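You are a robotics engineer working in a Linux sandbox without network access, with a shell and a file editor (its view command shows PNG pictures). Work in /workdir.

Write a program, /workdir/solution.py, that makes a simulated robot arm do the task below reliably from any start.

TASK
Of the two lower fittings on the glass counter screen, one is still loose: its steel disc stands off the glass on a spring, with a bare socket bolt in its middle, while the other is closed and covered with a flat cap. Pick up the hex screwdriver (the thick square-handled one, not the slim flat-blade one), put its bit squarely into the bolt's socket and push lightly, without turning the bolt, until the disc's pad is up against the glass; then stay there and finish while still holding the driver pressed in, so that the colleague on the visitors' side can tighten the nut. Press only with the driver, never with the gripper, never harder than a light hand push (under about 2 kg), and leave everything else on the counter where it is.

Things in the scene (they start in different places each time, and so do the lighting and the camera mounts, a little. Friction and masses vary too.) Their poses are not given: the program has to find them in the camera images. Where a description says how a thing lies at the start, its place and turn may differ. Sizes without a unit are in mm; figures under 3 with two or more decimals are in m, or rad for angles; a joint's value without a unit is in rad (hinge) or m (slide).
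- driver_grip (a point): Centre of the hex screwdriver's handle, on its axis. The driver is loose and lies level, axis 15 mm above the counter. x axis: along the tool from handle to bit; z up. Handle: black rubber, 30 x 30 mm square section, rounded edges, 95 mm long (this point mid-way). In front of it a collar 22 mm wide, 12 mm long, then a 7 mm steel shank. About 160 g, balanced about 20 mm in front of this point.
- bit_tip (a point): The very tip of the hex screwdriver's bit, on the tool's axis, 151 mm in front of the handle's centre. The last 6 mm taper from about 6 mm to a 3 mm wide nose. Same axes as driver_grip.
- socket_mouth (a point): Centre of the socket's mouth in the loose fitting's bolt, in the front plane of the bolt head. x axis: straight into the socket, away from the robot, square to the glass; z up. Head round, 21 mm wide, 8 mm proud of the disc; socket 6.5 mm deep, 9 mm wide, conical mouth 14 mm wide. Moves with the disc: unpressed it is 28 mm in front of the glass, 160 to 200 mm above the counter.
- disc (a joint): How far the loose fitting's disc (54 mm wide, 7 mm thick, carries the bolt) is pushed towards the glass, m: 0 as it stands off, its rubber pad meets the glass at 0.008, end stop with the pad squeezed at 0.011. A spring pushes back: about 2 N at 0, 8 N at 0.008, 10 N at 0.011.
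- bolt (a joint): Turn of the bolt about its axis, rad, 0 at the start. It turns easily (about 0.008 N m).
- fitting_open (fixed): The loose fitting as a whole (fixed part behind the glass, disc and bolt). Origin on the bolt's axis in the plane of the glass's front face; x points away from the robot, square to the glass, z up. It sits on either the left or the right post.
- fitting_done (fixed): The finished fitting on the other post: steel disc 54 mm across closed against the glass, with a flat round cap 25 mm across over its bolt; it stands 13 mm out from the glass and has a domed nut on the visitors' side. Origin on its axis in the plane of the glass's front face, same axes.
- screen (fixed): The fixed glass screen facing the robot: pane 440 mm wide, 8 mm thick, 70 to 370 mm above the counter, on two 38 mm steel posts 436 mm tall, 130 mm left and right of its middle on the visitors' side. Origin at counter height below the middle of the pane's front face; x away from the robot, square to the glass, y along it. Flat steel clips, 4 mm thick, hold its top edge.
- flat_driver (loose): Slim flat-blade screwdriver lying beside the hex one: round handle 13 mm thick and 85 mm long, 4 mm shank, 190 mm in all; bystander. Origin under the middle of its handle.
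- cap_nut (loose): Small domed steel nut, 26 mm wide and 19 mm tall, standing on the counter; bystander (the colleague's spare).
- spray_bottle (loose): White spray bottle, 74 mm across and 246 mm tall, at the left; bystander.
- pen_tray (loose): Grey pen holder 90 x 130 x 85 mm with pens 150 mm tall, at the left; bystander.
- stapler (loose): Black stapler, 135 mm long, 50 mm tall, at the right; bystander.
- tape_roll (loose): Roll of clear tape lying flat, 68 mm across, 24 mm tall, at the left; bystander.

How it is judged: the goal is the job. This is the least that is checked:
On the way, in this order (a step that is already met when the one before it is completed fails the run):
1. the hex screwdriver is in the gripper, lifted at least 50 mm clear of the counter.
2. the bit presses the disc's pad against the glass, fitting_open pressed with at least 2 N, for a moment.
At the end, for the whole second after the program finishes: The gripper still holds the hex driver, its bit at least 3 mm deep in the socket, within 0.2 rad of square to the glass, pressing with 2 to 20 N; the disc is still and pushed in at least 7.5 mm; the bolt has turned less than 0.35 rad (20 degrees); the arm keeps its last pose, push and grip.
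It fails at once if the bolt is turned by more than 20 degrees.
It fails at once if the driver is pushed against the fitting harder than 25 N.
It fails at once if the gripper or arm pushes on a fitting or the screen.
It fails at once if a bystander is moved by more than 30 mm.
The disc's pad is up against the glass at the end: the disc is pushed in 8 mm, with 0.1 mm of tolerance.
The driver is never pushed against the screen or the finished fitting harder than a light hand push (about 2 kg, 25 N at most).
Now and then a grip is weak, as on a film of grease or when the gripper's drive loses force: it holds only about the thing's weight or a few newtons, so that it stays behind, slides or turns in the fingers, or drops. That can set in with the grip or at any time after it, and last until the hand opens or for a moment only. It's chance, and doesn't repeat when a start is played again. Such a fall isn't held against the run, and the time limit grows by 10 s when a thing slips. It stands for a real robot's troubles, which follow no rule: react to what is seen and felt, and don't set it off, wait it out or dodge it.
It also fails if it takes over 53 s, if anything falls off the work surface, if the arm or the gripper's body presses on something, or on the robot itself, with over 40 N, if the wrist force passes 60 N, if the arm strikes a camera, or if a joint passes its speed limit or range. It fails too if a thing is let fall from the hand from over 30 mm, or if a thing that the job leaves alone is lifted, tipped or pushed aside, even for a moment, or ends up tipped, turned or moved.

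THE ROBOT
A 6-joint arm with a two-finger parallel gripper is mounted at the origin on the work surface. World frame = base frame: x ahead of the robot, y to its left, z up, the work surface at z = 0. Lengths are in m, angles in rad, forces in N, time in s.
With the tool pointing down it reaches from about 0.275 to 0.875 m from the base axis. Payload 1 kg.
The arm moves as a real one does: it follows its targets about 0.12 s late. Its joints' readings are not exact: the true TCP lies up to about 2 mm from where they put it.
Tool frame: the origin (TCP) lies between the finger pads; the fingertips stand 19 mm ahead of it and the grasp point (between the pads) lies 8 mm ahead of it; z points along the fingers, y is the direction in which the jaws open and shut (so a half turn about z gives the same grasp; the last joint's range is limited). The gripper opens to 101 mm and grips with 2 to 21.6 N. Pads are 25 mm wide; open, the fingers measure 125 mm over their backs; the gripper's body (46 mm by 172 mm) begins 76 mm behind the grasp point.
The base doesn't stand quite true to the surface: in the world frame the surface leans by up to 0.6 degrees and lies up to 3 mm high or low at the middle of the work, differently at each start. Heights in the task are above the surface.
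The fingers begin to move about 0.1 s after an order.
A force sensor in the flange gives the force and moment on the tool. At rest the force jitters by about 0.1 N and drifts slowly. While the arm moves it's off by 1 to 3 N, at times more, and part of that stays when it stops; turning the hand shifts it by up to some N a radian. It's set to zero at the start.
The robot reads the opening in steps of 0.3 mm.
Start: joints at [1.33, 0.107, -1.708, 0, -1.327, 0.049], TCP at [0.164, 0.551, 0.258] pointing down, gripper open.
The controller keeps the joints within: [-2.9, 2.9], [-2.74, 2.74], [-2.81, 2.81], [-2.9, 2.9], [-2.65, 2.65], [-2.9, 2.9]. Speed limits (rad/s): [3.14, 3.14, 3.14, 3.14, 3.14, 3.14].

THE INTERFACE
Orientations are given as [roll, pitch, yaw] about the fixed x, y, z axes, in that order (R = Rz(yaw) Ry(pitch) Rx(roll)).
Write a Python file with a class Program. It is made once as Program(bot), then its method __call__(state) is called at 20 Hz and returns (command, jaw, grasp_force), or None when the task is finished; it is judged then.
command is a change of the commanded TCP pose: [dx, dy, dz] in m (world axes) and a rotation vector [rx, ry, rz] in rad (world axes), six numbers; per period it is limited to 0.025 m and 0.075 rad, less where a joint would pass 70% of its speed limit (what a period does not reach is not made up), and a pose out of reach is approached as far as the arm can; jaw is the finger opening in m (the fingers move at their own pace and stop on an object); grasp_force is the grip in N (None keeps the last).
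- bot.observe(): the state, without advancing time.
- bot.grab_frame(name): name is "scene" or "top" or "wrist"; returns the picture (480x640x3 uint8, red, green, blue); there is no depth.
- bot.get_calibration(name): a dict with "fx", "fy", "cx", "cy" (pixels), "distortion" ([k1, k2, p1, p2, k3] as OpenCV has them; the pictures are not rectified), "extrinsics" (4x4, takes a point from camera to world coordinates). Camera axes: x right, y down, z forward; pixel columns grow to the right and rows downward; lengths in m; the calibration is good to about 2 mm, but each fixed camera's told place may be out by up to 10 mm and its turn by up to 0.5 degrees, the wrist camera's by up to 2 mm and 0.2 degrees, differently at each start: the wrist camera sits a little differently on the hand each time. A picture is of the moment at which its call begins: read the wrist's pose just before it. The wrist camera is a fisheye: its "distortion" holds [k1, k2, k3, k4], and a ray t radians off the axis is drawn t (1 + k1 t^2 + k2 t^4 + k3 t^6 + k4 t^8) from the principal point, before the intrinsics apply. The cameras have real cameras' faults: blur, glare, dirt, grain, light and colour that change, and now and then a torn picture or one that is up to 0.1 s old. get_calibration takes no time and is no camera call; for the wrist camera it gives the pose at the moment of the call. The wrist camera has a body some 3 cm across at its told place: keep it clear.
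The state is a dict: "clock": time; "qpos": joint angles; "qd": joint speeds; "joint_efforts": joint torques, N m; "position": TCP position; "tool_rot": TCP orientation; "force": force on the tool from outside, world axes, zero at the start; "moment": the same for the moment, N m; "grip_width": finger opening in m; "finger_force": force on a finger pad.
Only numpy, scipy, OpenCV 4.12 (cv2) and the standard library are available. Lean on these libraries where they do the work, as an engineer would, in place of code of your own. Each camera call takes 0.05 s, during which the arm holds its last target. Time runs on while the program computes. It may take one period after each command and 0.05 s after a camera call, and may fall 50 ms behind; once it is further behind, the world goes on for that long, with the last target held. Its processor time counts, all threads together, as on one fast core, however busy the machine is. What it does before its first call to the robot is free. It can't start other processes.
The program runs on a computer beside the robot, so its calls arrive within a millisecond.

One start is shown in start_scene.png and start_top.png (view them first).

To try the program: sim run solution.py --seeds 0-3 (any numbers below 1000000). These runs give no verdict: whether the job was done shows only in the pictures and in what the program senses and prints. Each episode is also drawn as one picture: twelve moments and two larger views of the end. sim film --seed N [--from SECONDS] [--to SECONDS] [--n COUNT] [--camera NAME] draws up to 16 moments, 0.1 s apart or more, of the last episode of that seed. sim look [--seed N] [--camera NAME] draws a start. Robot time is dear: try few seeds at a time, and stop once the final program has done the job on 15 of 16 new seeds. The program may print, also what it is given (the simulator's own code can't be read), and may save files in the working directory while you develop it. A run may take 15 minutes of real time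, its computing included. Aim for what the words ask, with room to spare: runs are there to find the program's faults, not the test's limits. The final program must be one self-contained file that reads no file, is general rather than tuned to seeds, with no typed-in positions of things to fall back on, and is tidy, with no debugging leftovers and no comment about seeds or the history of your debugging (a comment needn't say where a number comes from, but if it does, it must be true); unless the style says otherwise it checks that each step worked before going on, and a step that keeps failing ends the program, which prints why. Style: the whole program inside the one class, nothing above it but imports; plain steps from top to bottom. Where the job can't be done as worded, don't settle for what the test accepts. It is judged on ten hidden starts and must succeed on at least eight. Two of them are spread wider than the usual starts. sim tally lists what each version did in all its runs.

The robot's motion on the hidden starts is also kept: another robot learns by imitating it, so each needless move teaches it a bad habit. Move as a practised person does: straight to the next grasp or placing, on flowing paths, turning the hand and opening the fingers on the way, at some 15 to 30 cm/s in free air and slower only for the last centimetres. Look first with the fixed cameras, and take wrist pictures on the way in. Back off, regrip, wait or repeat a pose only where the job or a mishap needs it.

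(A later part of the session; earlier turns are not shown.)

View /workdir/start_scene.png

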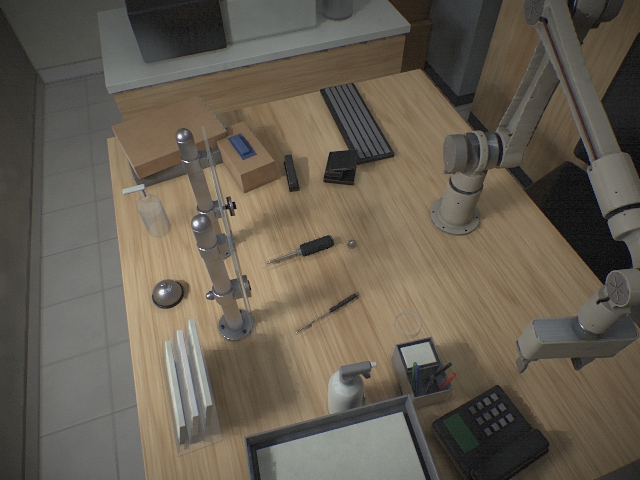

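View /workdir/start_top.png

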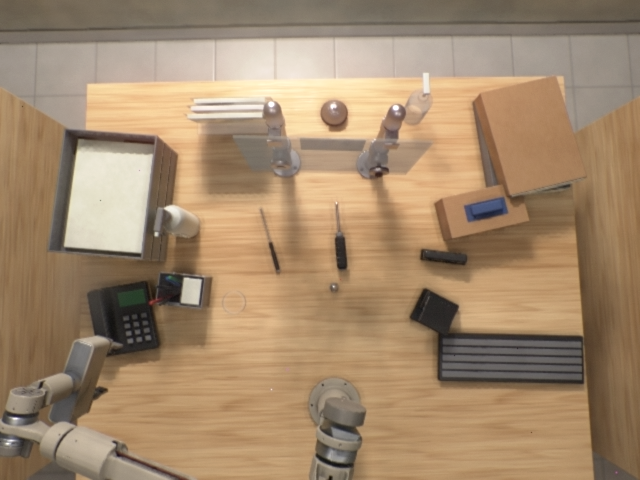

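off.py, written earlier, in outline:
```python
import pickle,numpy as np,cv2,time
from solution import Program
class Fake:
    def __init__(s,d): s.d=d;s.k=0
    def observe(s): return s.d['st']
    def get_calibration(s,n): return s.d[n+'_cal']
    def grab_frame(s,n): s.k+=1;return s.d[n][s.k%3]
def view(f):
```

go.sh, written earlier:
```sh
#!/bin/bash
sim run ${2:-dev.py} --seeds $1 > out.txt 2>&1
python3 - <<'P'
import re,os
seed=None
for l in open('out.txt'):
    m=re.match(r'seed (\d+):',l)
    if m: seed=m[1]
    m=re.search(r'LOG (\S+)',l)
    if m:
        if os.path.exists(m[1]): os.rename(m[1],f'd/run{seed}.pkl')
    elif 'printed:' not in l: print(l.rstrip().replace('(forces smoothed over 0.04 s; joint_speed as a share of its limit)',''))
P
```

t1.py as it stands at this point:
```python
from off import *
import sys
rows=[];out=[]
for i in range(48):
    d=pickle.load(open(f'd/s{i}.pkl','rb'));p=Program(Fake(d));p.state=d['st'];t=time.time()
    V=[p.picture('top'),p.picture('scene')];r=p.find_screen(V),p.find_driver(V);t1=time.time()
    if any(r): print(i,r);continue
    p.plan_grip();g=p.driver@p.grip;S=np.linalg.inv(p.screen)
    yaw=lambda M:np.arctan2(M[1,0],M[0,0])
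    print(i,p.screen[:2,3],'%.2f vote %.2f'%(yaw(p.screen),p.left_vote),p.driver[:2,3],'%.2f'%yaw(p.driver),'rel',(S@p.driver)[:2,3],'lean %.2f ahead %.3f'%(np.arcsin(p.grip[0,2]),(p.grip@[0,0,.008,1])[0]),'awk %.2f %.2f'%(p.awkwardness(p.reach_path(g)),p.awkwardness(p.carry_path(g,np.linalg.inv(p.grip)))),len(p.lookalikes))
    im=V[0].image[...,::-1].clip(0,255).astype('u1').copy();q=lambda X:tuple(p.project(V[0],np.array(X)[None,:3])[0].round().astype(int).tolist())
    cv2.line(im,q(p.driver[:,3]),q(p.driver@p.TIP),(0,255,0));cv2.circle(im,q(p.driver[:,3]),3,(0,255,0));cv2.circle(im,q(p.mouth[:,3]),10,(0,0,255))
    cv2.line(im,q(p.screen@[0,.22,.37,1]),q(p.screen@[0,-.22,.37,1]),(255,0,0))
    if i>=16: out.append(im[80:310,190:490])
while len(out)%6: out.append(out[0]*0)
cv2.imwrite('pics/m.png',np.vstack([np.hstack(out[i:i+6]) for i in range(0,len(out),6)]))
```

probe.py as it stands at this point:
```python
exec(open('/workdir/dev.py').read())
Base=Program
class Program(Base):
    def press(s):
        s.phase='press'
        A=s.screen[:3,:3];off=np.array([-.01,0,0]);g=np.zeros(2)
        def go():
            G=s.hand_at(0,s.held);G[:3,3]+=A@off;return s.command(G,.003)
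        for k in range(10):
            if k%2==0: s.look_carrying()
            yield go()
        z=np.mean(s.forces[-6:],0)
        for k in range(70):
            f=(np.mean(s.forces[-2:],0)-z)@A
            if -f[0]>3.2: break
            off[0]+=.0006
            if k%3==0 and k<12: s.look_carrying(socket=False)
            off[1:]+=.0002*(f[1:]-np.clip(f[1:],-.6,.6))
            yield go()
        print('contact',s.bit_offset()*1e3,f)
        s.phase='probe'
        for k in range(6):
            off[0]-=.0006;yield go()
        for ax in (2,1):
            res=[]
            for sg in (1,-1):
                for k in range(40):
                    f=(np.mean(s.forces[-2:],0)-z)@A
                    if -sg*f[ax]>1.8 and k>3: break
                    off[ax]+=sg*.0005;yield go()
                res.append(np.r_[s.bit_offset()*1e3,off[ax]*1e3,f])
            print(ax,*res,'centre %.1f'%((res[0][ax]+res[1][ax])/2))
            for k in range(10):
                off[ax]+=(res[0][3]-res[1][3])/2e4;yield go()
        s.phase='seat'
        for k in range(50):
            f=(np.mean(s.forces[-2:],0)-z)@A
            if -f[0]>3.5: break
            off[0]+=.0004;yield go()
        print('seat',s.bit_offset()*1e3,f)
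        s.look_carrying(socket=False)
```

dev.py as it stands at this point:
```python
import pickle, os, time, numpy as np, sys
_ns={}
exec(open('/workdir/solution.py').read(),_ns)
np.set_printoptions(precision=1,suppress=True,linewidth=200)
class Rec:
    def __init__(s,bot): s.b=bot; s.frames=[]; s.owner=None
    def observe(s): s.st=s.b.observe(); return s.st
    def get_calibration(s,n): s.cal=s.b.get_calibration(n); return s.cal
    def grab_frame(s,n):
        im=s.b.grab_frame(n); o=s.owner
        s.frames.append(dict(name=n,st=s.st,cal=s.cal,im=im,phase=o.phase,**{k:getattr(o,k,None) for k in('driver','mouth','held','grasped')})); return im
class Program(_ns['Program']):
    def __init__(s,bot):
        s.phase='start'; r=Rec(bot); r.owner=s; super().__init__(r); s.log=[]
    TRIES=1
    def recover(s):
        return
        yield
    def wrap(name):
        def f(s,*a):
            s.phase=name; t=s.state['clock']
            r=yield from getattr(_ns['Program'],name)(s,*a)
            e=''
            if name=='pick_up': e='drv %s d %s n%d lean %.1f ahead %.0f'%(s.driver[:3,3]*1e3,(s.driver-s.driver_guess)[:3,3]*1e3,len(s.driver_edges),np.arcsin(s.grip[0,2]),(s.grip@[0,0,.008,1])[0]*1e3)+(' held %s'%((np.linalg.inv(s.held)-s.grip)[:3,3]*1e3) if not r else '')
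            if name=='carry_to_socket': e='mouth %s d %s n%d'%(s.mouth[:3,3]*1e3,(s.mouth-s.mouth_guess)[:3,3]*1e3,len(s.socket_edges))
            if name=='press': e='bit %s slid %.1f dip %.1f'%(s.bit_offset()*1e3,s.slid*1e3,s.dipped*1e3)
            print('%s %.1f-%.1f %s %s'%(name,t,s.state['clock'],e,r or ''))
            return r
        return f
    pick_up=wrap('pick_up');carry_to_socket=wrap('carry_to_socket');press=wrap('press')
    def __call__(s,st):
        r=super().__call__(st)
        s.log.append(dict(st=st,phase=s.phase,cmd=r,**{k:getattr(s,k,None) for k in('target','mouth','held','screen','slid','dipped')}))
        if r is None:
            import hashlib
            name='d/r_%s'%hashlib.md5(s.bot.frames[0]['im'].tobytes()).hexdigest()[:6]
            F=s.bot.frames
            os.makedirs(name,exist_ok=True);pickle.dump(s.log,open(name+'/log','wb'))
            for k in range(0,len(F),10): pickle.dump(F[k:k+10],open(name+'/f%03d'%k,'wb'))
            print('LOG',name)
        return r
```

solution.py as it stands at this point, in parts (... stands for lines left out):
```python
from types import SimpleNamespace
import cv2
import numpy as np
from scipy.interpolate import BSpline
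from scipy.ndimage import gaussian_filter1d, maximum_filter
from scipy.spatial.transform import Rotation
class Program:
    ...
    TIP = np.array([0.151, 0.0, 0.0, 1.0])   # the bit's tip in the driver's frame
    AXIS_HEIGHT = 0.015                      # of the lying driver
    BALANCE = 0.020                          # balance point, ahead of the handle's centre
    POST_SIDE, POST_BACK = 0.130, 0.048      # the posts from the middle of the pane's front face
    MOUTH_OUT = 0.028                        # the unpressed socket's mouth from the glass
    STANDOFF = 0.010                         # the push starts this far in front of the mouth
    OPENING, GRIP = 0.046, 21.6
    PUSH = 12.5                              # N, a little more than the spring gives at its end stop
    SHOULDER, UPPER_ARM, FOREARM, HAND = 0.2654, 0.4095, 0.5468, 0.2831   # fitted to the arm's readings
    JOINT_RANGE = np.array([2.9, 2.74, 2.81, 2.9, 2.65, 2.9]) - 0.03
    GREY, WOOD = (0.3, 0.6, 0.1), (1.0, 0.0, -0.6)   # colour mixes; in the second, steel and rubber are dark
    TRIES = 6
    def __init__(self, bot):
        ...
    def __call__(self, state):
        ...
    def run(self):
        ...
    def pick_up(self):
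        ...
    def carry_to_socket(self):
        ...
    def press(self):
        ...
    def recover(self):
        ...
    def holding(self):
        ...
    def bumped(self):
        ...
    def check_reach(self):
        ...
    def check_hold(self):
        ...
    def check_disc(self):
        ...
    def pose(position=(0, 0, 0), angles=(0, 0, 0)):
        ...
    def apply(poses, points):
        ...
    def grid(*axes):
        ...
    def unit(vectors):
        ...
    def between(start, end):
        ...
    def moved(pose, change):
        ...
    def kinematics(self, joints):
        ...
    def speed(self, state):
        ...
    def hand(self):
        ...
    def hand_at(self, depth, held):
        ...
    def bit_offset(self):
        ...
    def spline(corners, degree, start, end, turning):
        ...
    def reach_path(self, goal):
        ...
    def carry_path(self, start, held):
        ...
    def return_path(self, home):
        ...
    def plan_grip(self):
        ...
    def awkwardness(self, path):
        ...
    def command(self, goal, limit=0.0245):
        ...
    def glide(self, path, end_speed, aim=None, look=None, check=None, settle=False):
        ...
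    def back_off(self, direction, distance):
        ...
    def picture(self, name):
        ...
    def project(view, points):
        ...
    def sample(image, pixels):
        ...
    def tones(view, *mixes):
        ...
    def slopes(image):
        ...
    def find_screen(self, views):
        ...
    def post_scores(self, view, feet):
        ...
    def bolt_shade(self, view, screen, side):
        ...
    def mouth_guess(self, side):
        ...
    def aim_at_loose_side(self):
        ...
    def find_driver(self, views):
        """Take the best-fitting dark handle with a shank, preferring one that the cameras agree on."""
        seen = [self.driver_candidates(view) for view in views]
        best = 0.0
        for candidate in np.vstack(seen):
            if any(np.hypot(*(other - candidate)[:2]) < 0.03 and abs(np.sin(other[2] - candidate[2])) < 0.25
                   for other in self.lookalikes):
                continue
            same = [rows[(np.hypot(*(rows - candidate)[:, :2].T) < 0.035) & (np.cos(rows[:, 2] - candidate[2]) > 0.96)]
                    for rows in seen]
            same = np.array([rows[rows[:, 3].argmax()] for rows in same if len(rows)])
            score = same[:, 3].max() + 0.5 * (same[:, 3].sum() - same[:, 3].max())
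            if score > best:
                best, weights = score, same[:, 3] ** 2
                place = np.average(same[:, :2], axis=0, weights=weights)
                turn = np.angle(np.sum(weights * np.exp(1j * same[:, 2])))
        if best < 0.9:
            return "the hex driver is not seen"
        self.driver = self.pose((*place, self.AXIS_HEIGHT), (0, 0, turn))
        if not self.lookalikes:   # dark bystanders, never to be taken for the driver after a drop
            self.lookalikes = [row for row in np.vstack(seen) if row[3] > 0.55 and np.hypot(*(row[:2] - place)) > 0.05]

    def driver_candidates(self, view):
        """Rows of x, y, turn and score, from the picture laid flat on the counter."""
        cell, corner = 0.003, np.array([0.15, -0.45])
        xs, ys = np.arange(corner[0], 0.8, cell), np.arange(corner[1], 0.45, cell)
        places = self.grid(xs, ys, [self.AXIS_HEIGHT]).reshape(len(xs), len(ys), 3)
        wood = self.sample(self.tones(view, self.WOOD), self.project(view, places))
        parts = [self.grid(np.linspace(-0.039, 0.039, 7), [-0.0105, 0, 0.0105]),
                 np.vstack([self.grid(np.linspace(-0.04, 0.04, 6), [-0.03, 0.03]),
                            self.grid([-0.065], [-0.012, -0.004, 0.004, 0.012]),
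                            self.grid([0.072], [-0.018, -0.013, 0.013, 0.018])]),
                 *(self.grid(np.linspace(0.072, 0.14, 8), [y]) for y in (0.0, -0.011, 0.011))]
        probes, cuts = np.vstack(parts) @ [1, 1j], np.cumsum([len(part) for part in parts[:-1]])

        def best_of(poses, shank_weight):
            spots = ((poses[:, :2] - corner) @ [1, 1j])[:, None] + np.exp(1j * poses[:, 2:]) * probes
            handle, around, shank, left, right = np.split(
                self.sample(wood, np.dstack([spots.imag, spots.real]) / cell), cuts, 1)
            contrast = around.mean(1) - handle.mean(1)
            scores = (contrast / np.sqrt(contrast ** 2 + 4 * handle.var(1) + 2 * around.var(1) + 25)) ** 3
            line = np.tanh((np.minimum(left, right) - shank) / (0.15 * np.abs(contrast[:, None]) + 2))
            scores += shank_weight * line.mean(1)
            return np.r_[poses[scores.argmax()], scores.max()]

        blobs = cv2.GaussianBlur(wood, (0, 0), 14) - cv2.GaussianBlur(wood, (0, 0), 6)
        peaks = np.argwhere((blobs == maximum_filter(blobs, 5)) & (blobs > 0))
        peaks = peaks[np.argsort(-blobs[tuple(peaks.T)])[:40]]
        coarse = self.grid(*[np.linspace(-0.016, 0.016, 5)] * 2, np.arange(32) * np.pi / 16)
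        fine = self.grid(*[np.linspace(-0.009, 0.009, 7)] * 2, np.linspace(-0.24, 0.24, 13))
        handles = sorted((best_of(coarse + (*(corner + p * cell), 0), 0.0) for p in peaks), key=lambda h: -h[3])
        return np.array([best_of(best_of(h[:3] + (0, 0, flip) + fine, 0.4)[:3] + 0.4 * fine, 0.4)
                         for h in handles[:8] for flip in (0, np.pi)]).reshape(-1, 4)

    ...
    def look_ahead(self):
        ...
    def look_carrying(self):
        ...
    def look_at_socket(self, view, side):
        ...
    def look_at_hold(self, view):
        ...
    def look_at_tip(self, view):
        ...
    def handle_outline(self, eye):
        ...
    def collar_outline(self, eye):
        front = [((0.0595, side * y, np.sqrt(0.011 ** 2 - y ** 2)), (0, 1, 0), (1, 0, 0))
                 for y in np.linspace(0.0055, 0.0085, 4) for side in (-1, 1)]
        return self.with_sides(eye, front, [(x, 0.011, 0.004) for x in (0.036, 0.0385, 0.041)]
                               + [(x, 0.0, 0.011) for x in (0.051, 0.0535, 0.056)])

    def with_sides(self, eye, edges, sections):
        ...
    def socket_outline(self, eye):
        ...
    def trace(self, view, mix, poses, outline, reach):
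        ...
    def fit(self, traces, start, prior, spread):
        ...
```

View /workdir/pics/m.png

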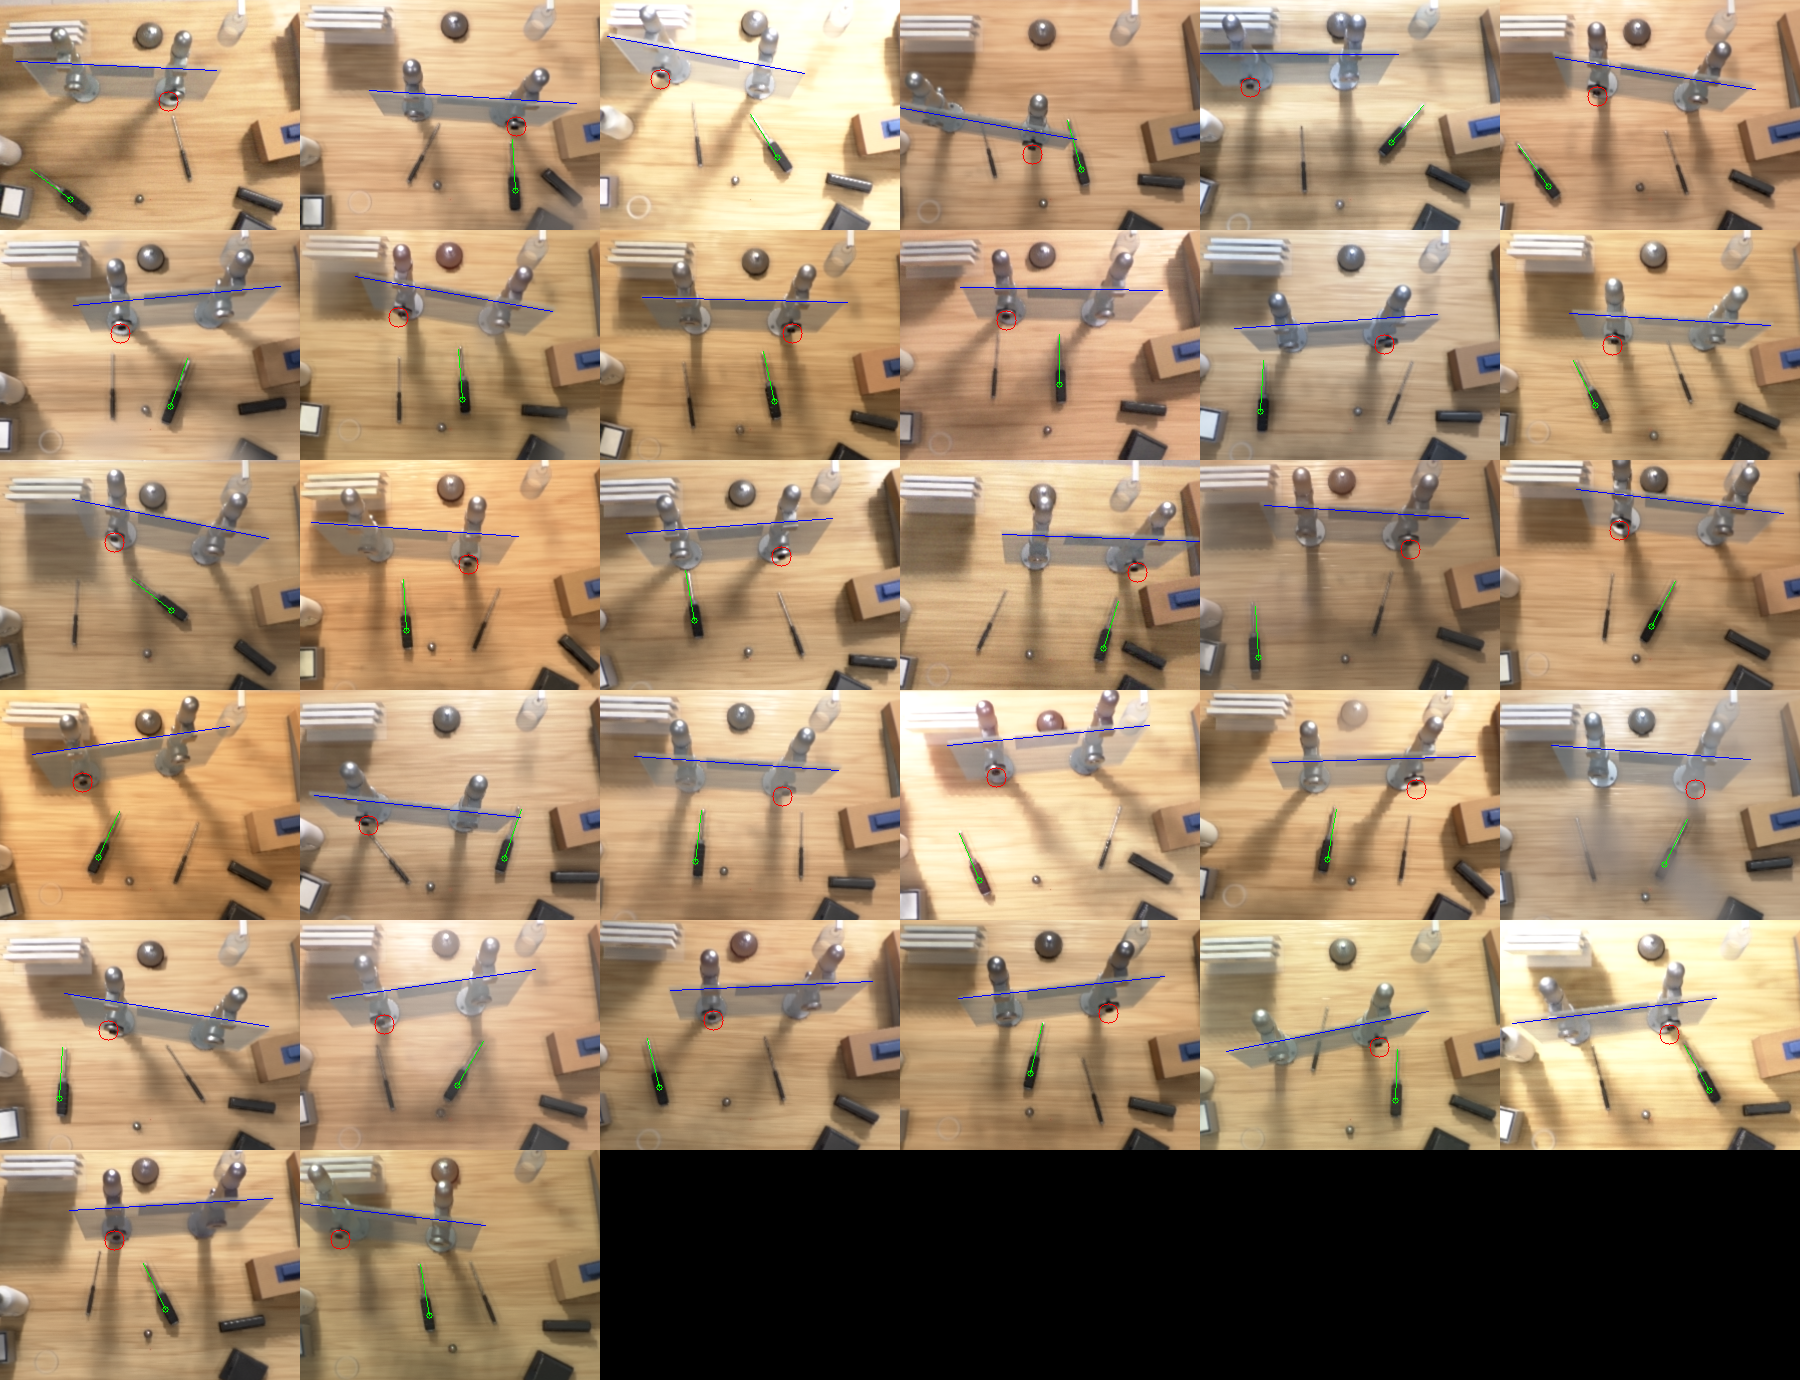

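```bash
cd /workdir; cat > t2.py <<'E'
from off import *
import os
truth=pickle.load(open('d/truth.pk','rb')) if os.path.exists('d/truth.pk') else {}
M=[]
for i in range(48):
    d=pickle.load(open(f'd/s{i}.pkl','rb'));p=Program(Fake(d));p.state=d['st']
    V=[p.picture('top'),p.picture('scene')]
    if i not in truth: p.find_driver(V);truth[i]=np.r_[p.driver[:2,3],np.arctan2(p.driver[1,0],p.driver[0,0])] if i!=1 else np.array([.476,-.221,-.08])
    t=truth[i];r=[];o=[]
    for v in V:
        c=p.driver_candidates(v);m=(np.hypot(*(c[:,:2]-t[:2]).T)<.03)&(np.cos(c[:,2]-t[2])>.9)
        r.append(c[m,3].max() if m.any() else 0);o.append(c[~m][c[~m,3].argmax()])
    M.append((*r,o[0][3],o[1][3]))
    if min(r[0]-o[0][3],r[1]-o[1][3])<.15: print(i,np.array(r),*o)
M=np.array(M);print(np.percentile(M,[0,10,50,90,100],axis=0))
pickle.dump(truth,open('d/truth.pk','wb'))
E
python3 t2.py; python3 - <<'E'
s=open('solution.py').read()
a=s.index("        parts = [self.grid(np.linspace(-0.039");b=s.index("        blobs = ")
s=s[:a]+'''        parts = [self.grid(np.linspace(-0.039, 0.039, 7), [-0.0105, 0, 0.0105]),
                 self.grid(np.linspace(-0.04, 0.04, 6), [-0.03, 0.03]),
                 self.grid([-0.061], np.linspace(-0.01, 0.01, 4)), self.grid([0.067], [-0.016, -0.012, 0.012, 0.016]),
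                 *(self.grid(np.linspace(0.075, 0.14, 8), [y]) for y in (0.0, -0.011, 0.011))]
        probes, cuts = np.vstack(parts) @ [1, 1j], np.cumsum([len(part) for part in parts[:-1]])

        def best_of(poses, shank_weight):
            spots = ((poses[:, :2] - corner) @ [1, 1j])[:, None] + np.exp(1j * poses[:, 2:]) * probes
            handle, beside, behind, ahead, shank, left, right = np.split(
                self.sample(wood, np.dstack([spots.imag, spots.real]) / cell), cuts, 1)
            contrast = np.minimum(beside.mean(1), np.minimum(behind.mean(1), ahead.mean(1))) - handle.mean(1)
            unevenness = 4 * handle.var(1) + 2 * np.hstack([beside, behind, ahead]).var(1) + 25
            scores = (contrast / np.sqrt(contrast ** 2 + unevenness)) ** 3
            line = np.tanh((np.minimum(left, right) - shank) / (0.2 * np.abs(beside.mean(1) - handle.mean(1)) + 2)[:, None])
            scores += shank_weight * line.mean(1)
            return np.r_[poses[scores.argmax()], scores.max()]

'''+s[b:]
open('solution.py','w').write(s)
E
python3 t2.py
```

```text
1 [1.095 0.967] [ 0.362 -0.356  4.728  1.113] [ 0.376 -0.349  4.636  0.966]
5 [1.096 1.202] [0.315 0.454 1.563 0.953] [ 0.354 -0.402  4.636  0.787]
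15 [1.218 0.904] [ 0.484 -0.14   8.78   0.902] [ 0.405 -0.291  4.36   0.892]
16 [1.205 0.976] [ 0.547 -0.475  4.637  0.828] [ 0.474 -0.091  0.212  0.923]
19 [1.212 0.403] [ 0.463 -0.122  3.338  0.917] [ 0.41  -0.387  4.596  0.706]
35 [1.175 0.682] [ 0.458 -0.181  9.152  0.935] [0.412 0.121 0.645 0.91 ]
44 [1.288 0.757] [ 0.423 -0.162  3.102  0.879] [ 0.416 -0.157  3.03   0.683]
[[1.022 0.403 0.743 0.683]
 [1.157 0.966 0.815 0.783]
 [1.258 1.276 0.889 0.908]
 [1.3   1.342 0.958 0.971]
 [1.332 1.363 1.113 1.052]]
1 [1.086 0.976] [0.465 0.172 6.047 0.775] [0.481 0.172 6.047 0.915]
15 [1.037 0.753] [ 0.485 -0.141  8.78   0.771] [ 0.484 -0.135  2.34   0.772]
16 [1.162 0.827] [ 0.461 -0.125  0.22   0.666] [ 0.474 -0.091  0.212  0.854]
19 [1.087 0.218] [ 0.466 -0.121  3.338  0.756] [0.553 0.171 3.427 0.564]
35 [0.96  0.551] [ 0.459 -0.181  9.12   0.788] [0.412 0.121 0.645 0.842]
44 [1.197 0.626] [ 0.425 -0.162  9.388  0.794] [ 0.418 -0.156  3.041  0.591]
[[0.914 0.218 0.574 0.558]
 [1.013 0.867 0.664 0.62 ]
 [1.167 1.235 0.758 0.802]
 [1.241 1.308 0.81  0.915]
 [1.261 1.326 0.851 1.021]]
```

```bash
cd /workdir; python3 - <<'E'
s=open('solution.py').read()
s=s.replace("""            unevenness = 4 * handle.var(1) + 2 * np.hstack([beside, behind, ahead]).var(1) + 25
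""","""            slimness = np.ptp(handle.reshape(-1, 7, 3).mean(1), axis=1)
            unevenness = 3 * handle.var(1) + 2 * np.hstack([beside, behind, ahead]).var(1) + 3 * slimness ** 2 + 25
""").replace("[-0.0105, 0, 0.0105]","[-0.011, 0, 0.011]").replace("best < 0.9","best < 0.8")
open('solution.py','w').write(s)
E
python3 t2.py;  OMP_NUM_THREADS=1 python3 t1.py | awk 'NR==2||NR==16||NR==20||NR==36'
python3 - <<'E'
s=open('/workdir/dev.py').read()
s=s.replace("    TRIES=1\n    def recover(s):\n        return\n        yield\n","").replace("press=wrap('press')","press=wrap('press');recover=wrap('recover')")
s=s.replace("len(s.driver_edges)","len(s.driver_traces)").replace("len(s.socket_edges)","len(s.sightings[s.side])").replace("s.mouth-s.mouth_guess","s.mouth-s.mouth_guess(s.side)")
s=s.replace("e='bit %s slid %.1f dip %.1f'%(s.bit_offset()*1e3,s.slid*1e3,s.dipped*1e3)","e='bit %s collar %s->%s dips %s'%(s.bit_offset()*1e3,np.median(s.collar_shifts[:3],0)*1e3,np.median(s.collar_shifts[-3:],0)*1e3,np.array(s.tip_dips)*1e3)")
s=s.replace("np.arcsin(s.grip[0,2])","np.arcsin(s.grip[0,2])+1e-3").replace("lean %.1f","lean %.2f")
open('/workdir/dev.py','w').write(s)
E
./go.sh 1,9,12,16,19,31,32,35 | grep -v drawn
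```

```text
15 [0.858 0.681] [ 0.481 -0.137  9.124  0.302] [ 0.484 -0.135  2.34   0.697]
19 [0.968 0.214] [0.608 0.285 4.416 0.636] [0.554 0.174 3.459 0.563]
22 [0.241 1.151] [ 0.429 -0.084  3.102  0.383] [ 0.416 -0.069  9.048  0.674]
35 [0.835 0.594] [ 0.46  -0.181  9.12   0.646] [ 0.443 -0.188  2.645  0.744]
44 [1.044 0.635] [ 0.425 -0.162  9.388  0.65 ] [ 0.418 -0.156  3.041  0.593]
[[0.241 0.214 0.302 0.46 ]
 [0.855 0.83  0.474 0.57 ]
 [1.042 1.223 0.592 0.761]
 [1.137 1.299 0.683 0.896]
 [1.197 1.322 0.762 1.018]]
1 [0.649 0.076] 0.18 vote 0.34 [ 0.473 -0.221] -0.08 rel [-0.225 -0.262] lean 0.40 ahead 0.020 awk 0.00 0.00 1
15 [0.571 0.066] -0.17 vote -2.06 [ 0.476 -0.132] -0.66 rel [-0.059 -0.212] lean 0.35 ahead -0.025 awk 0.20 0.25 0
19 [0.536 0.144] -0.17 vote -3.14 [ 0.452 -0.125] 0.26 rel [-0.036 -0.279] lean 0.35 ahead 0.020 awk 0.00 0.28 3
35 [0.54  0.059] -0.12 vote 1.35 [ 0.443 -0.179] -0.32 rel [-0.067 -0.248] lean 0.30 ahead 0.005 awk 0.21 0.16 0
seed 1: ran (12.89 s, 0.54 s of it while the program computed)
  peaks : {'wrist_N': 12.27, 'joint_speed': 0.35}
    pick_up 0.0-5.4 drv [ 467.1 -236.2   14.9] d [ -5.9 -15.2  -0.1] n10 lean 0.40 ahead 20 held [ 0.4 -0.   0.8]
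    carry_to_socket 5.4-8.5 mouth [598.9 190.8 195.3] d [ 0.6 -8.1 15.3] n11
    press 8.5-11.5 bit [19.  -0.2 -2.2] collar [-0.8  1.1 -7.1]->[-0.5  1.2 -8.2] dips [2.2 2.2]
    Holding the disc against the glass.
seed 9: ran (12.22 s, 0.57 s of it while the program computed)
  peaks : {'wrist_N': 12.21, 'joint_speed': 0.4}
    pick_up 0.0-5.6 drv [ 531.1 -264.8   15.6] d [  1.7 -10.4   0.6] n10 lean 0.40 ahead 20 held [0.5 0.  1.1]
    carry_to_socket 5.6-7.8 mouth [ 673.3 -138.8  196.5] d [-3.5 -7.1 16.5] n14
    press 7.8-10.8 bit [18.   0.4 -2. ] collar [-2.6 -0.5  0.1]->[-1.4 -1.4 -4.6] dips [2.9 2.2]
    Holding the disc against the glass.
seed 12: ran (25.97 s, 0.62 s of it while the program computed)
  peaks : {'wrist_N': 11.97, 'joint_speed': 0.43}
    pick_up 0.0-4.2 drv [374.8 193.6  19.5] d [ -5.2 -10.    4.5] n10 lean 0.40 ahead 20 held [0.4 0.  0.9]
    carry_to_socket 4.2-5.3 mouth [535.9 -26.7 196.2] d [ 3.5  2.6 16.2] n1 the driver has slid in the fingers
    Mishap: the driver has slid in the fingers
    recover 5.3-7.4
    pick_up 7.4-8.0 drv [380.6 204.3  19.5] d [ 5.8 10.7 -0. ] n2 lean 0.40 ahead 20 held [0.2 0.  0.4]
    carry_to_socket 8.0-9.1 mouth [535.4 -26.9 196.7] d [ 3.   2.5 16.7] n2 the driver has slid in the fingers
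    Mishap: the driver has slid in the fingers
    recover 9.1-11.1
    pick_up 11.1-11.5 drv [387.2 213.9  19.5] d [ 6.6  9.6 -0. ] n1 lean 0.40 ahead 20 held [0.6 0.  0.7]
    carry_to_socket 11.5-12.6 mouth [533.2 -27.9 198.2] d [ 0.8  1.5 18.2] n3 the driver has slid in the fingers
    Mishap: the driver has slid in the fingers
    recover 12.6-14.7
    pick_up 14.7-15.2 drv [393.7 223.9  19.5] d [ 6.5 10.  -0. ] n1 lean 0.40 ahead 20 held [0.4 0.  0.6]
    carry_to_socket 15.2-16.3 mouth [532.  -26.6 199.2] d [-0.4  2.8 19.2] n4 the driver has turned in the fingers
    Mishap: the driver has turned in the fingers
    recover 16.3-18.4
    pick_up 18.4-18.9 drv [394.5 224.4  19.5] d [ 0.8  0.5 -0. ] n1 lean 0.40 ahead 20 held [0.2 0.  0.4]
    carry_to_socket 18.9-21.6 mouth [532.9 -28.5 195.2] d [ 0.5  0.8 15.2] n14
    press 21.6-24.6 bit [16.8 -0.7 -2. ] collar [ -0.9  -0.7 -12.2]->[-1.4 -0.3 -8.5] dips [10.1  8.7  2.2  2.2  4.4]
    Holding the disc against the glass.
seed 16: ran (19.73 s, 0.58 s of it while the program computed)
  peaks : {'wrist_N': 12.09, 'joint_speed': 0.36}
    pick_up 0.0-4.1 drv [364.7 206.5  21.3] d [-1.  -8.6  6.3] n10 lean 0.40 ahead 20 held [ 0.4 -0.   0.9]
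    carry_to_socket 4.1-5.4 mouth [618.8 -70.3 206.2] d [ 2.3 -2.8 26.2] n2 the driver has slid in the fingers
    Mishap: the driver has slid in the fingers
    recover 5.4-7.8
    pick_up 7.8-8.3 drv [364.9 207.4  21.2] d [ 0.2  1.  -0. ] n1 lean 0.40 ahead 20 held [0.4 0.  0.6]
    carry_to_socket 8.3-9.6 mouth [620.1 -70.2 204.8] d [ 3.5 -2.7 24.8] n3 the driver has slid in the fingers
    Mishap: the driver has slid in the fingers
    recover 9.6-11.9
    pick_up 11.9-12.3 drv [365.6 208.4  21.2] d [ 0.7  1.  -0. ] n1 lean 0.40 ahead 20 held [0.5 0.  0.6]
    carry_to_socket 12.3-15.3 mouth [619.4 -72.  200.5] d [ 2.8 -4.6 20.5] n14
    press 15.3-18.3 bit [16.5  0.3 -1.5] collar [-0.2 -1.  -8.7]->[-3.4 -0.3 -7.6] dips [4.4 3.6 7.3]
    Holding the disc against the glass.
seed 19: ran (12.15 s, 0.6 s of it while the program computed)
  peaks : {'wrist_N': 12.47, 'joint_speed': 0.58}
    pick_up 0.0-5.2 drv [ 453.1 -134.4   15.6] d [ 0.7 -9.6  0.6] n10 lean 0.35 ahead 20 held [ 0.4 -0.   0.9]
    carry_to_socket 5.2-7.9 mouth [487.6  15.6 195. ] d [ 1.5 -5.2 15. ] n10
    press 7.9-10.8 bit [17.8 -0.4 -1.2] collar [-2.2  0.8 -5.2]->[-1.7  0.7 -6.1] dips [7.  7.  2.4]
    Holding the disc against the glass.
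seed 31: ran (11.54 s, 0.54 s of it while the program computed)
  peaks : {'wrist_N': 12.01, 'joint_speed': 0.34}
    pick_up 0.0-5.3 drv [ 415.7 -209.2   18.5] d [ 1.5 -3.2  3.5] n10 lean 0.40 ahead 20 held [0.7 0.  0.7]
    carry_to_socket 5.3-7.2 mouth [ 605.2 -261.1  166.4] d [ -5.1   2.1 -13.6] n14
    press 7.2-10.2 bit [17.1  0.3 -1.8] collar [-3.3 -2.8 -5.2]->[-2.5 -2.6 -7.5] dips []
    Holding the disc against the glass.
seed 32: ran (11.76 s, 0.51 s of it while the program computed)
  peaks : {'wrist_N': 12.24, 'joint_speed': 0.39}
    pick_up 0.0-4.3 drv [359.5 245.9  15.8] d [13.7 -3.2  0.8] n10 lean 0.40 ahead 20 held [ 0.4 -0.   0.7]
    carry_to_socket 4.3-7.5 mouth [ 622.6 -175.   204.7] d [ 5.4 -5.3 24.7] n11
    press 7.5-10.4 bit [17.6  0.3 -2.4] collar [-1.7  0.2 -1. ]->[-1.6 -0.  -1.9] dips [-2.2 -5.9 -4.4]
    Holding the disc against the glass.
seed 35: ran (12.93 s, 0.53 s of it while the program computed)
  peaks : {'wrist_N': 13.12, 'joint_speed': 0.46}
    pick_up 0.0-5.3 drv [ 455.6 -180.6   14.8] d [12.4 -1.5 -0.2] n10 lean 0.30 ahead 5 held [ 0.4 -0.   0.8]
    carry_to_socket 5.3-8.6 mouth [528.2 203.6 168.6] d [ -0.6  12.3 -11.4] n12
    press 8.6-11.6 bit [17.8 -0.4 -1.5] collar [-2.4 -0.8 -5.9]->[-1.8 -0.6 -4.9] dips [6.5 5.1 5.1]
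    Holding the disc against the glass.
8 run
```

```bash
cd /workdir; cat > an5.py <<'E'
from off import *
import sys
P=Program(None);out=[]
for n in sys.argv[1:]:
    log,F=loadrun(n);W=[f for f in F if f['name']=='wrist']
    k=[i for i,f in enumerate(W) if f['phase']!='pick_up'][0];H=W[k]['grasped']
    for f in W[k-1:k+6]:
        v=view(f);X=np.arange(.17,-.0,-.0002);Y=np.arange(.024,-.024,-.0004)
        G=P.grid(X,Y,[0]).reshape(len(X),len(Y),3);G[...,2]=np.where(G[...,0]<.065,.01,0)
        o=P.sample(v.image,P.project(v,P.apply(v.hand@H,G)));o=255*(o/255)**.8
        for x in(.151,.0595,.0475): o[int((.17-x)/.0002),:12]=(255,0,0)
        out.append(o)
cv2.imwrite('pics/m.png',np.hstack(out)[...,::-1].astype('u1'))
E
python3 an5.py 12 16
```

View /workdir/pics/m.png

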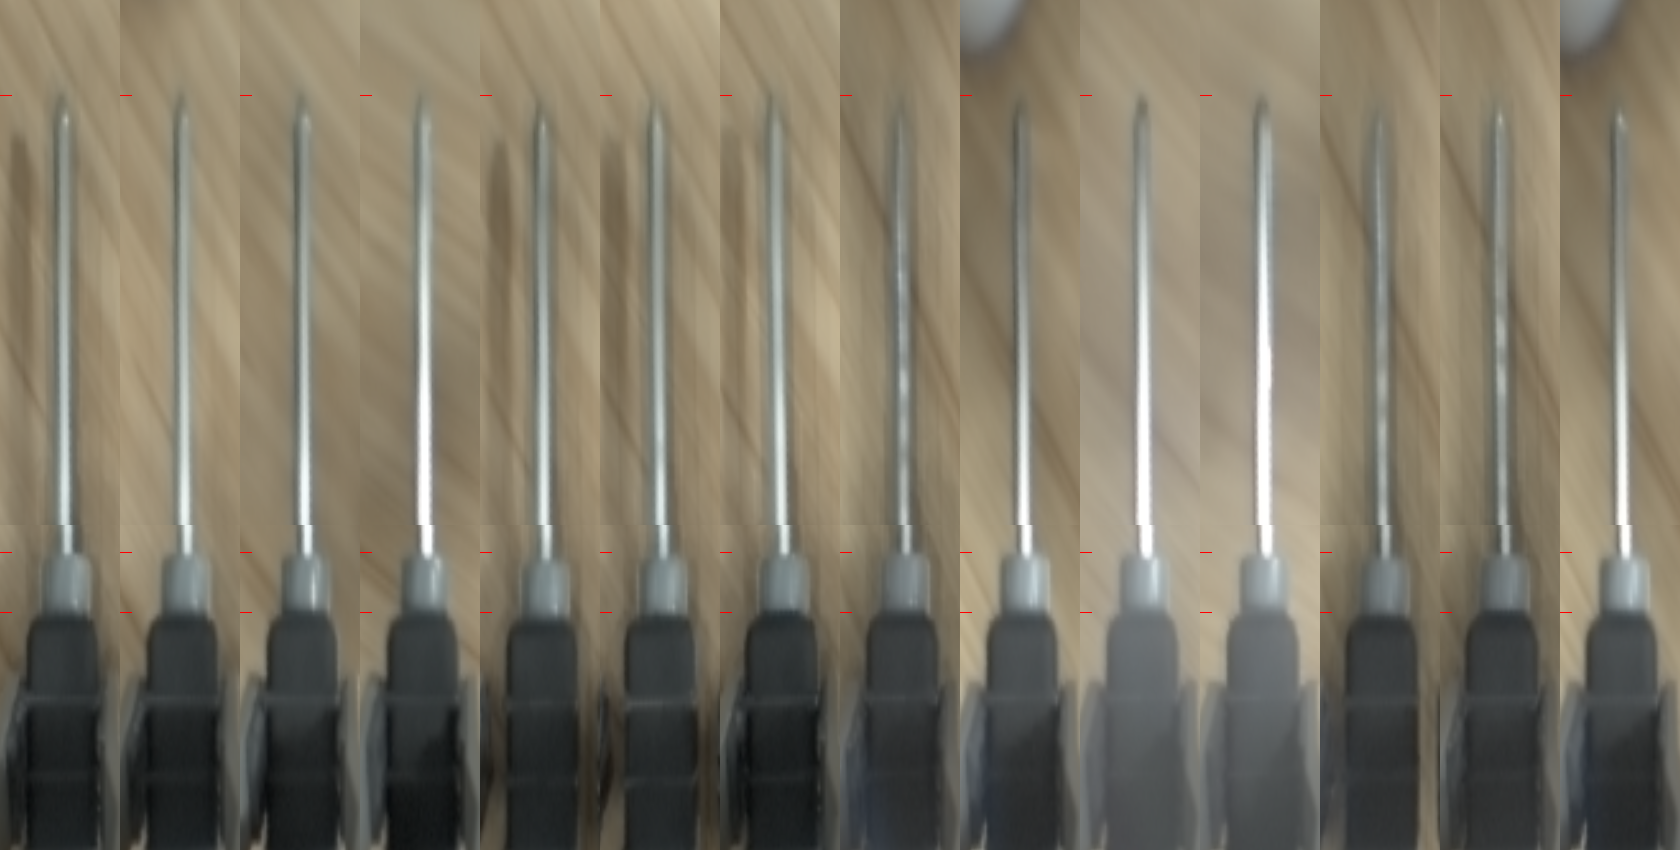

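```bash
cd /workdir; python3 - <<'E'
s=open('solution.py').read()
s=s.replace("""        return self.with_sides(eye, front, [(x, 0.011, 0.004) for x in (0.036, 0.0385, 0.041)]
""","""        front += [((0.0475, y, 0.012), (0, 1, 0), (1, 0, 0)) for y in np.linspace(-0.009, 0.009, 4)]
        return self.with_sides(eye, front, [(x, 0.011, 0.004) for x in (0.036, 0.0385, 0.041)]
""")
open('solution.py','w').write(s)
E
cat > t3.py <<'E'
from off import *
import glob,sys
np.set_printoptions(precision=1)
runs=sorted(int(g[5:]) for g in glob.glob('d/run*'))
D={n:[f for f in loadrun(n)[1] if f['name']=='wrist'] for n in runs}
for mix in [(1,0,-.6),(1,0,-.8)]:
  print(mix)
  for n in runs:
    W=D[n];k=[i for i,f in enumerate(W) if f['phase']!='pick_up'][0]
    e=[i for i,f in enumerate(W) if i>k and f['phase']=='pick_up'];W=W[k-1:e[0] if e else None]
    p=Program(None);p.WOOD=mix;p.grasped=p.held=W[1]['grasped'];p.collar_shifts=[];p.tip_dips=[];p.unseen=0;u=0
    for f in W: p.look_at_hold(view(f));u=max(u,p.unseen)
    c=np.array(p.collar_shifts)*1e3;m=np.array([np.median(c[i:i+3],0) for i in range(len(c)-2)])
    print(n,len(c),'/',len(W),'unseen',u,'x',np.array([c[:,0].min(),c[:,0].max()]),'y',np.array([m[:,1].min(),m[:,1].max()]),'h',np.array([(m[:,2]-m[0,2]).min(),(m[:,2]-m[0,2]).max()]),np.array(p.tip_dips)*1e3)
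E
python3 t3.py
```

```text
(1, 0, -0.6)
0 26 / 26 unseen 0 x [-2.3 -1.8] y [0.2 0.3] h [-1.8  0.7] [ 2.9 -3.7  0.7  3.   1.5  0.7  2.2]
1 29 / 29 unseen 0 x [-1.1 -0.2] y [0.8 1.2] h [-3.   1.2] [2.2 2.2]
2 22 / 22 unseen 0 x [-2.  -1.4] y [-0.2 -0. ] h [-1.4  0. ] []
3 24 / 24 unseen 0 x [0.  0.8] y [0.3 0.7] h [-0.8  3.3] [-1.5 -1.5 -4.4 -0.7 -0.  -0.7]
4 25 / 25 unseen 0 x [-0.6  0.1] y [0.3 0.4] h [-3.  0.] [ 0.7  0.7 -3.  -0.   0.7  0.7  1.5 -0. ]
5 24 / 24 unseen 0 x [-1.7 -0.4] y [0.1 0.4] h [0.  3.5] [-0.7 -0.7 -2.9 -2.2 -1.5 -1.5 -1.5 -2.9]
6 28 / 28 unseen 0 x [-0.7  0.3] y [0.5 1.2] h [-1.7  0.7] [ 2.2  1.5  0.7  0.7 -0.7 -0. ]
7 29 / 29 unseen 0 x [0.1 1.1] y [-0.1  0. ] h [-1.4  0.6] [ 0.7 -0.   0.7]
8 29 / 29 unseen 0 x [-2.4 -1.4] y [0.7 0.9] h [-1.5  0.9] [5.1 1.5 2.9 2.9 2.9]
9 28 / 28 unseen 0 x [-2.5 -1. ] y [-1.4 -0.5] h [-5.3  0. ] [2.9 2.2]
10 28 / 28 unseen 0 x [-1.4 -0.3] y [0.4 0.5] h [-0.7  2. ] [-0.7 -0.7  1.5  0.7  0.7]
11 28 / 28 unseen 0 x [-2.  -1.2] y [0.1 0.4] h [-0.9  0.9] [-3.7 -0.7 -0.7 -1.5 -1.5]
12 4 / 4 unseen 0 x [-11.8  -0. ] y [-1.5 -1.5] h [-2.5  0. ] [2.2 2.9 2.2 2.2]
13 29 / 29 unseen 0 x [-1.6 -0.5] y [-1.2 -0.7] h [0.  2.8] [2.9 2.2 1.5]
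14 24 / 24 unseen 0 x [-0.5 -0. ] y [0.1 0.2] h [-1.  0.] [-0.]
15 28 / 28 unseen 0 x [-0.1  0.5] y [0.3 0.6] h [-0.5  0.5] [-1.6 -1.1 -2.7 -1.6 -0.   0.5  0.5  1.6 -0.  -0.  -3.3]
16 4 / 4 unseen 0 x [-11.4   0. ] y [-0.8 -0.5] h [-0.7  0. ] [2.2 2.9]
19 28 / 28 unseen 0 x [-2.5 -1.7] y [0.6 0.8] h [-0.9  0.4] [7.  7.  2.4]
31 25 / 25 unseen 0 x [-3.5 -2.3] y [-2.9 -2.1] h [-1.8  0.6] []
32 28 / 28 unseen 0 x [-2.  -1.3] y [-0.1  0.2] h [-1.7  0. ] [-2.2 -5.9 -4.4]
35 28 / 28 unseen 0 x [-2.5 -1.6] y [-0.8 -0.6] h [-1.3  2.2] [6.5 5.1 5.1]
(1, 0, -0.8)
0 26 / 26 unseen 0 x [-2.2 -1.8] y [0.2 0.4] h [-1.9  1.7] [ 2.9 -3.7  0.7  3.   1.5  0.7  2.2]
1 29 / 29 unseen 0 x [-1.  -0.4] y [0.8 1.1] h [-1.8  1. ] [2.2 2.2]
2 22 / 22 unseen 0 x [-2.  -1.5] y [-0.2  0. ] h [-2.8  0. ] []
3 24 / 24 unseen 0 x [0.4 0.8] y [0.3 0.6] h [-3.3  0.5] [-1.5 -1.5 -3.6 -0.7 -0.  -0.7]
4 25 / 25 unseen 0 x [-0.4  0.2] y [0.4 0.6] h [-3.2  0. ] [ 0.7  0.7 -3.  -0.   0.7  0.7  1.5 -0. ]
5 24 / 24 unseen 0 x [-1.4 -0.5] y [0.3 0.5] h [-0.1  1.5] [-0.7 -0.7 -2.9 -2.2 -1.5 -1.5 -1.5 -2.9]
6 28 / 28 unseen 0 x [-0.4  0.4] y [0.7 1.3] h [-1.8  0.3] [ 2.2  2.2  1.5  0.7 -0.7 -0. ]
7 29 / 29 unseen 0 x [0.6 1. ] y [0.1 0.2] h [-1.1  0. ] [0.7 0.7 0.7]
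8 29 / 29 unseen 0 x [-2.3 -1.4] y [0.8 0.9] h [-2.7  0. ] [5.1 1.5 2.9 2.9 2.9]
9 28 / 28 unseen 0 x [-2.3 -1. ] y [-1.4 -0.7] h [-3.  0.] [2.9 2.2]
10 28 / 28 unseen 0 x [-1.  -0.3] y [0.4 0.6] h [-2.4  0.5] [-0.  -0.7  1.5  0.7  0.7]
11 28 / 28 unseen 0 x [-1.7 -1.2] y [0.3 0.5] h [-2.2  0. ] [-2.9 -0.7 -0.7 -1.5 -0.7]
12 4 / 4 unseen 0 x [-0.5 -0.2] y [-1.3 -1.2] h [0. 0.] [2.2 2.9 2.2 2.2]
13 29 / 29 unseen 0 x [-1.6 -1.3] y [-1.1 -0.7] h [-1.4  0.5] [2.9 2.2 1.5]
14 24 / 24 unseen 0 x [-0.3  0. ] y [0.1 0.3] h [-2.6  0. ] [-0.7]
15 28 / 28 unseen 0 x [0.  0.5] y [0.3 0.6] h [-0.4  0.9] [-1.6 -1.1 -2.7 -1.6 -0.   0.5 -0.   1.6 -0.  -0.  -3.3]
16 4 / 4 unseen 0 x [-0.4  0.1] y [-0.9 -0.6] h [-0.9  0. ] [2.2 2.9]
19 28 / 28 unseen 0 x [-2.4 -1.7] y [0.7 1. ] h [-1.8  0.1] [7.  7.  2.4]
31 25 / 25 unseen 0 x [-3.1 -2.3] y [-2.9 -1.9] h [-4.5  0. ] []
32 28 / 28 unseen 0 x [-1.9 -1.1] y [-0.   0.3] h [-2.5  0. ] [-2.2 -5.1 -4.4]
35 28 / 28 unseen 0 x [-2.2  0.4] y [-0.8 -0.6] h [-2.  2.] [6.5 5.1 5.1]
```

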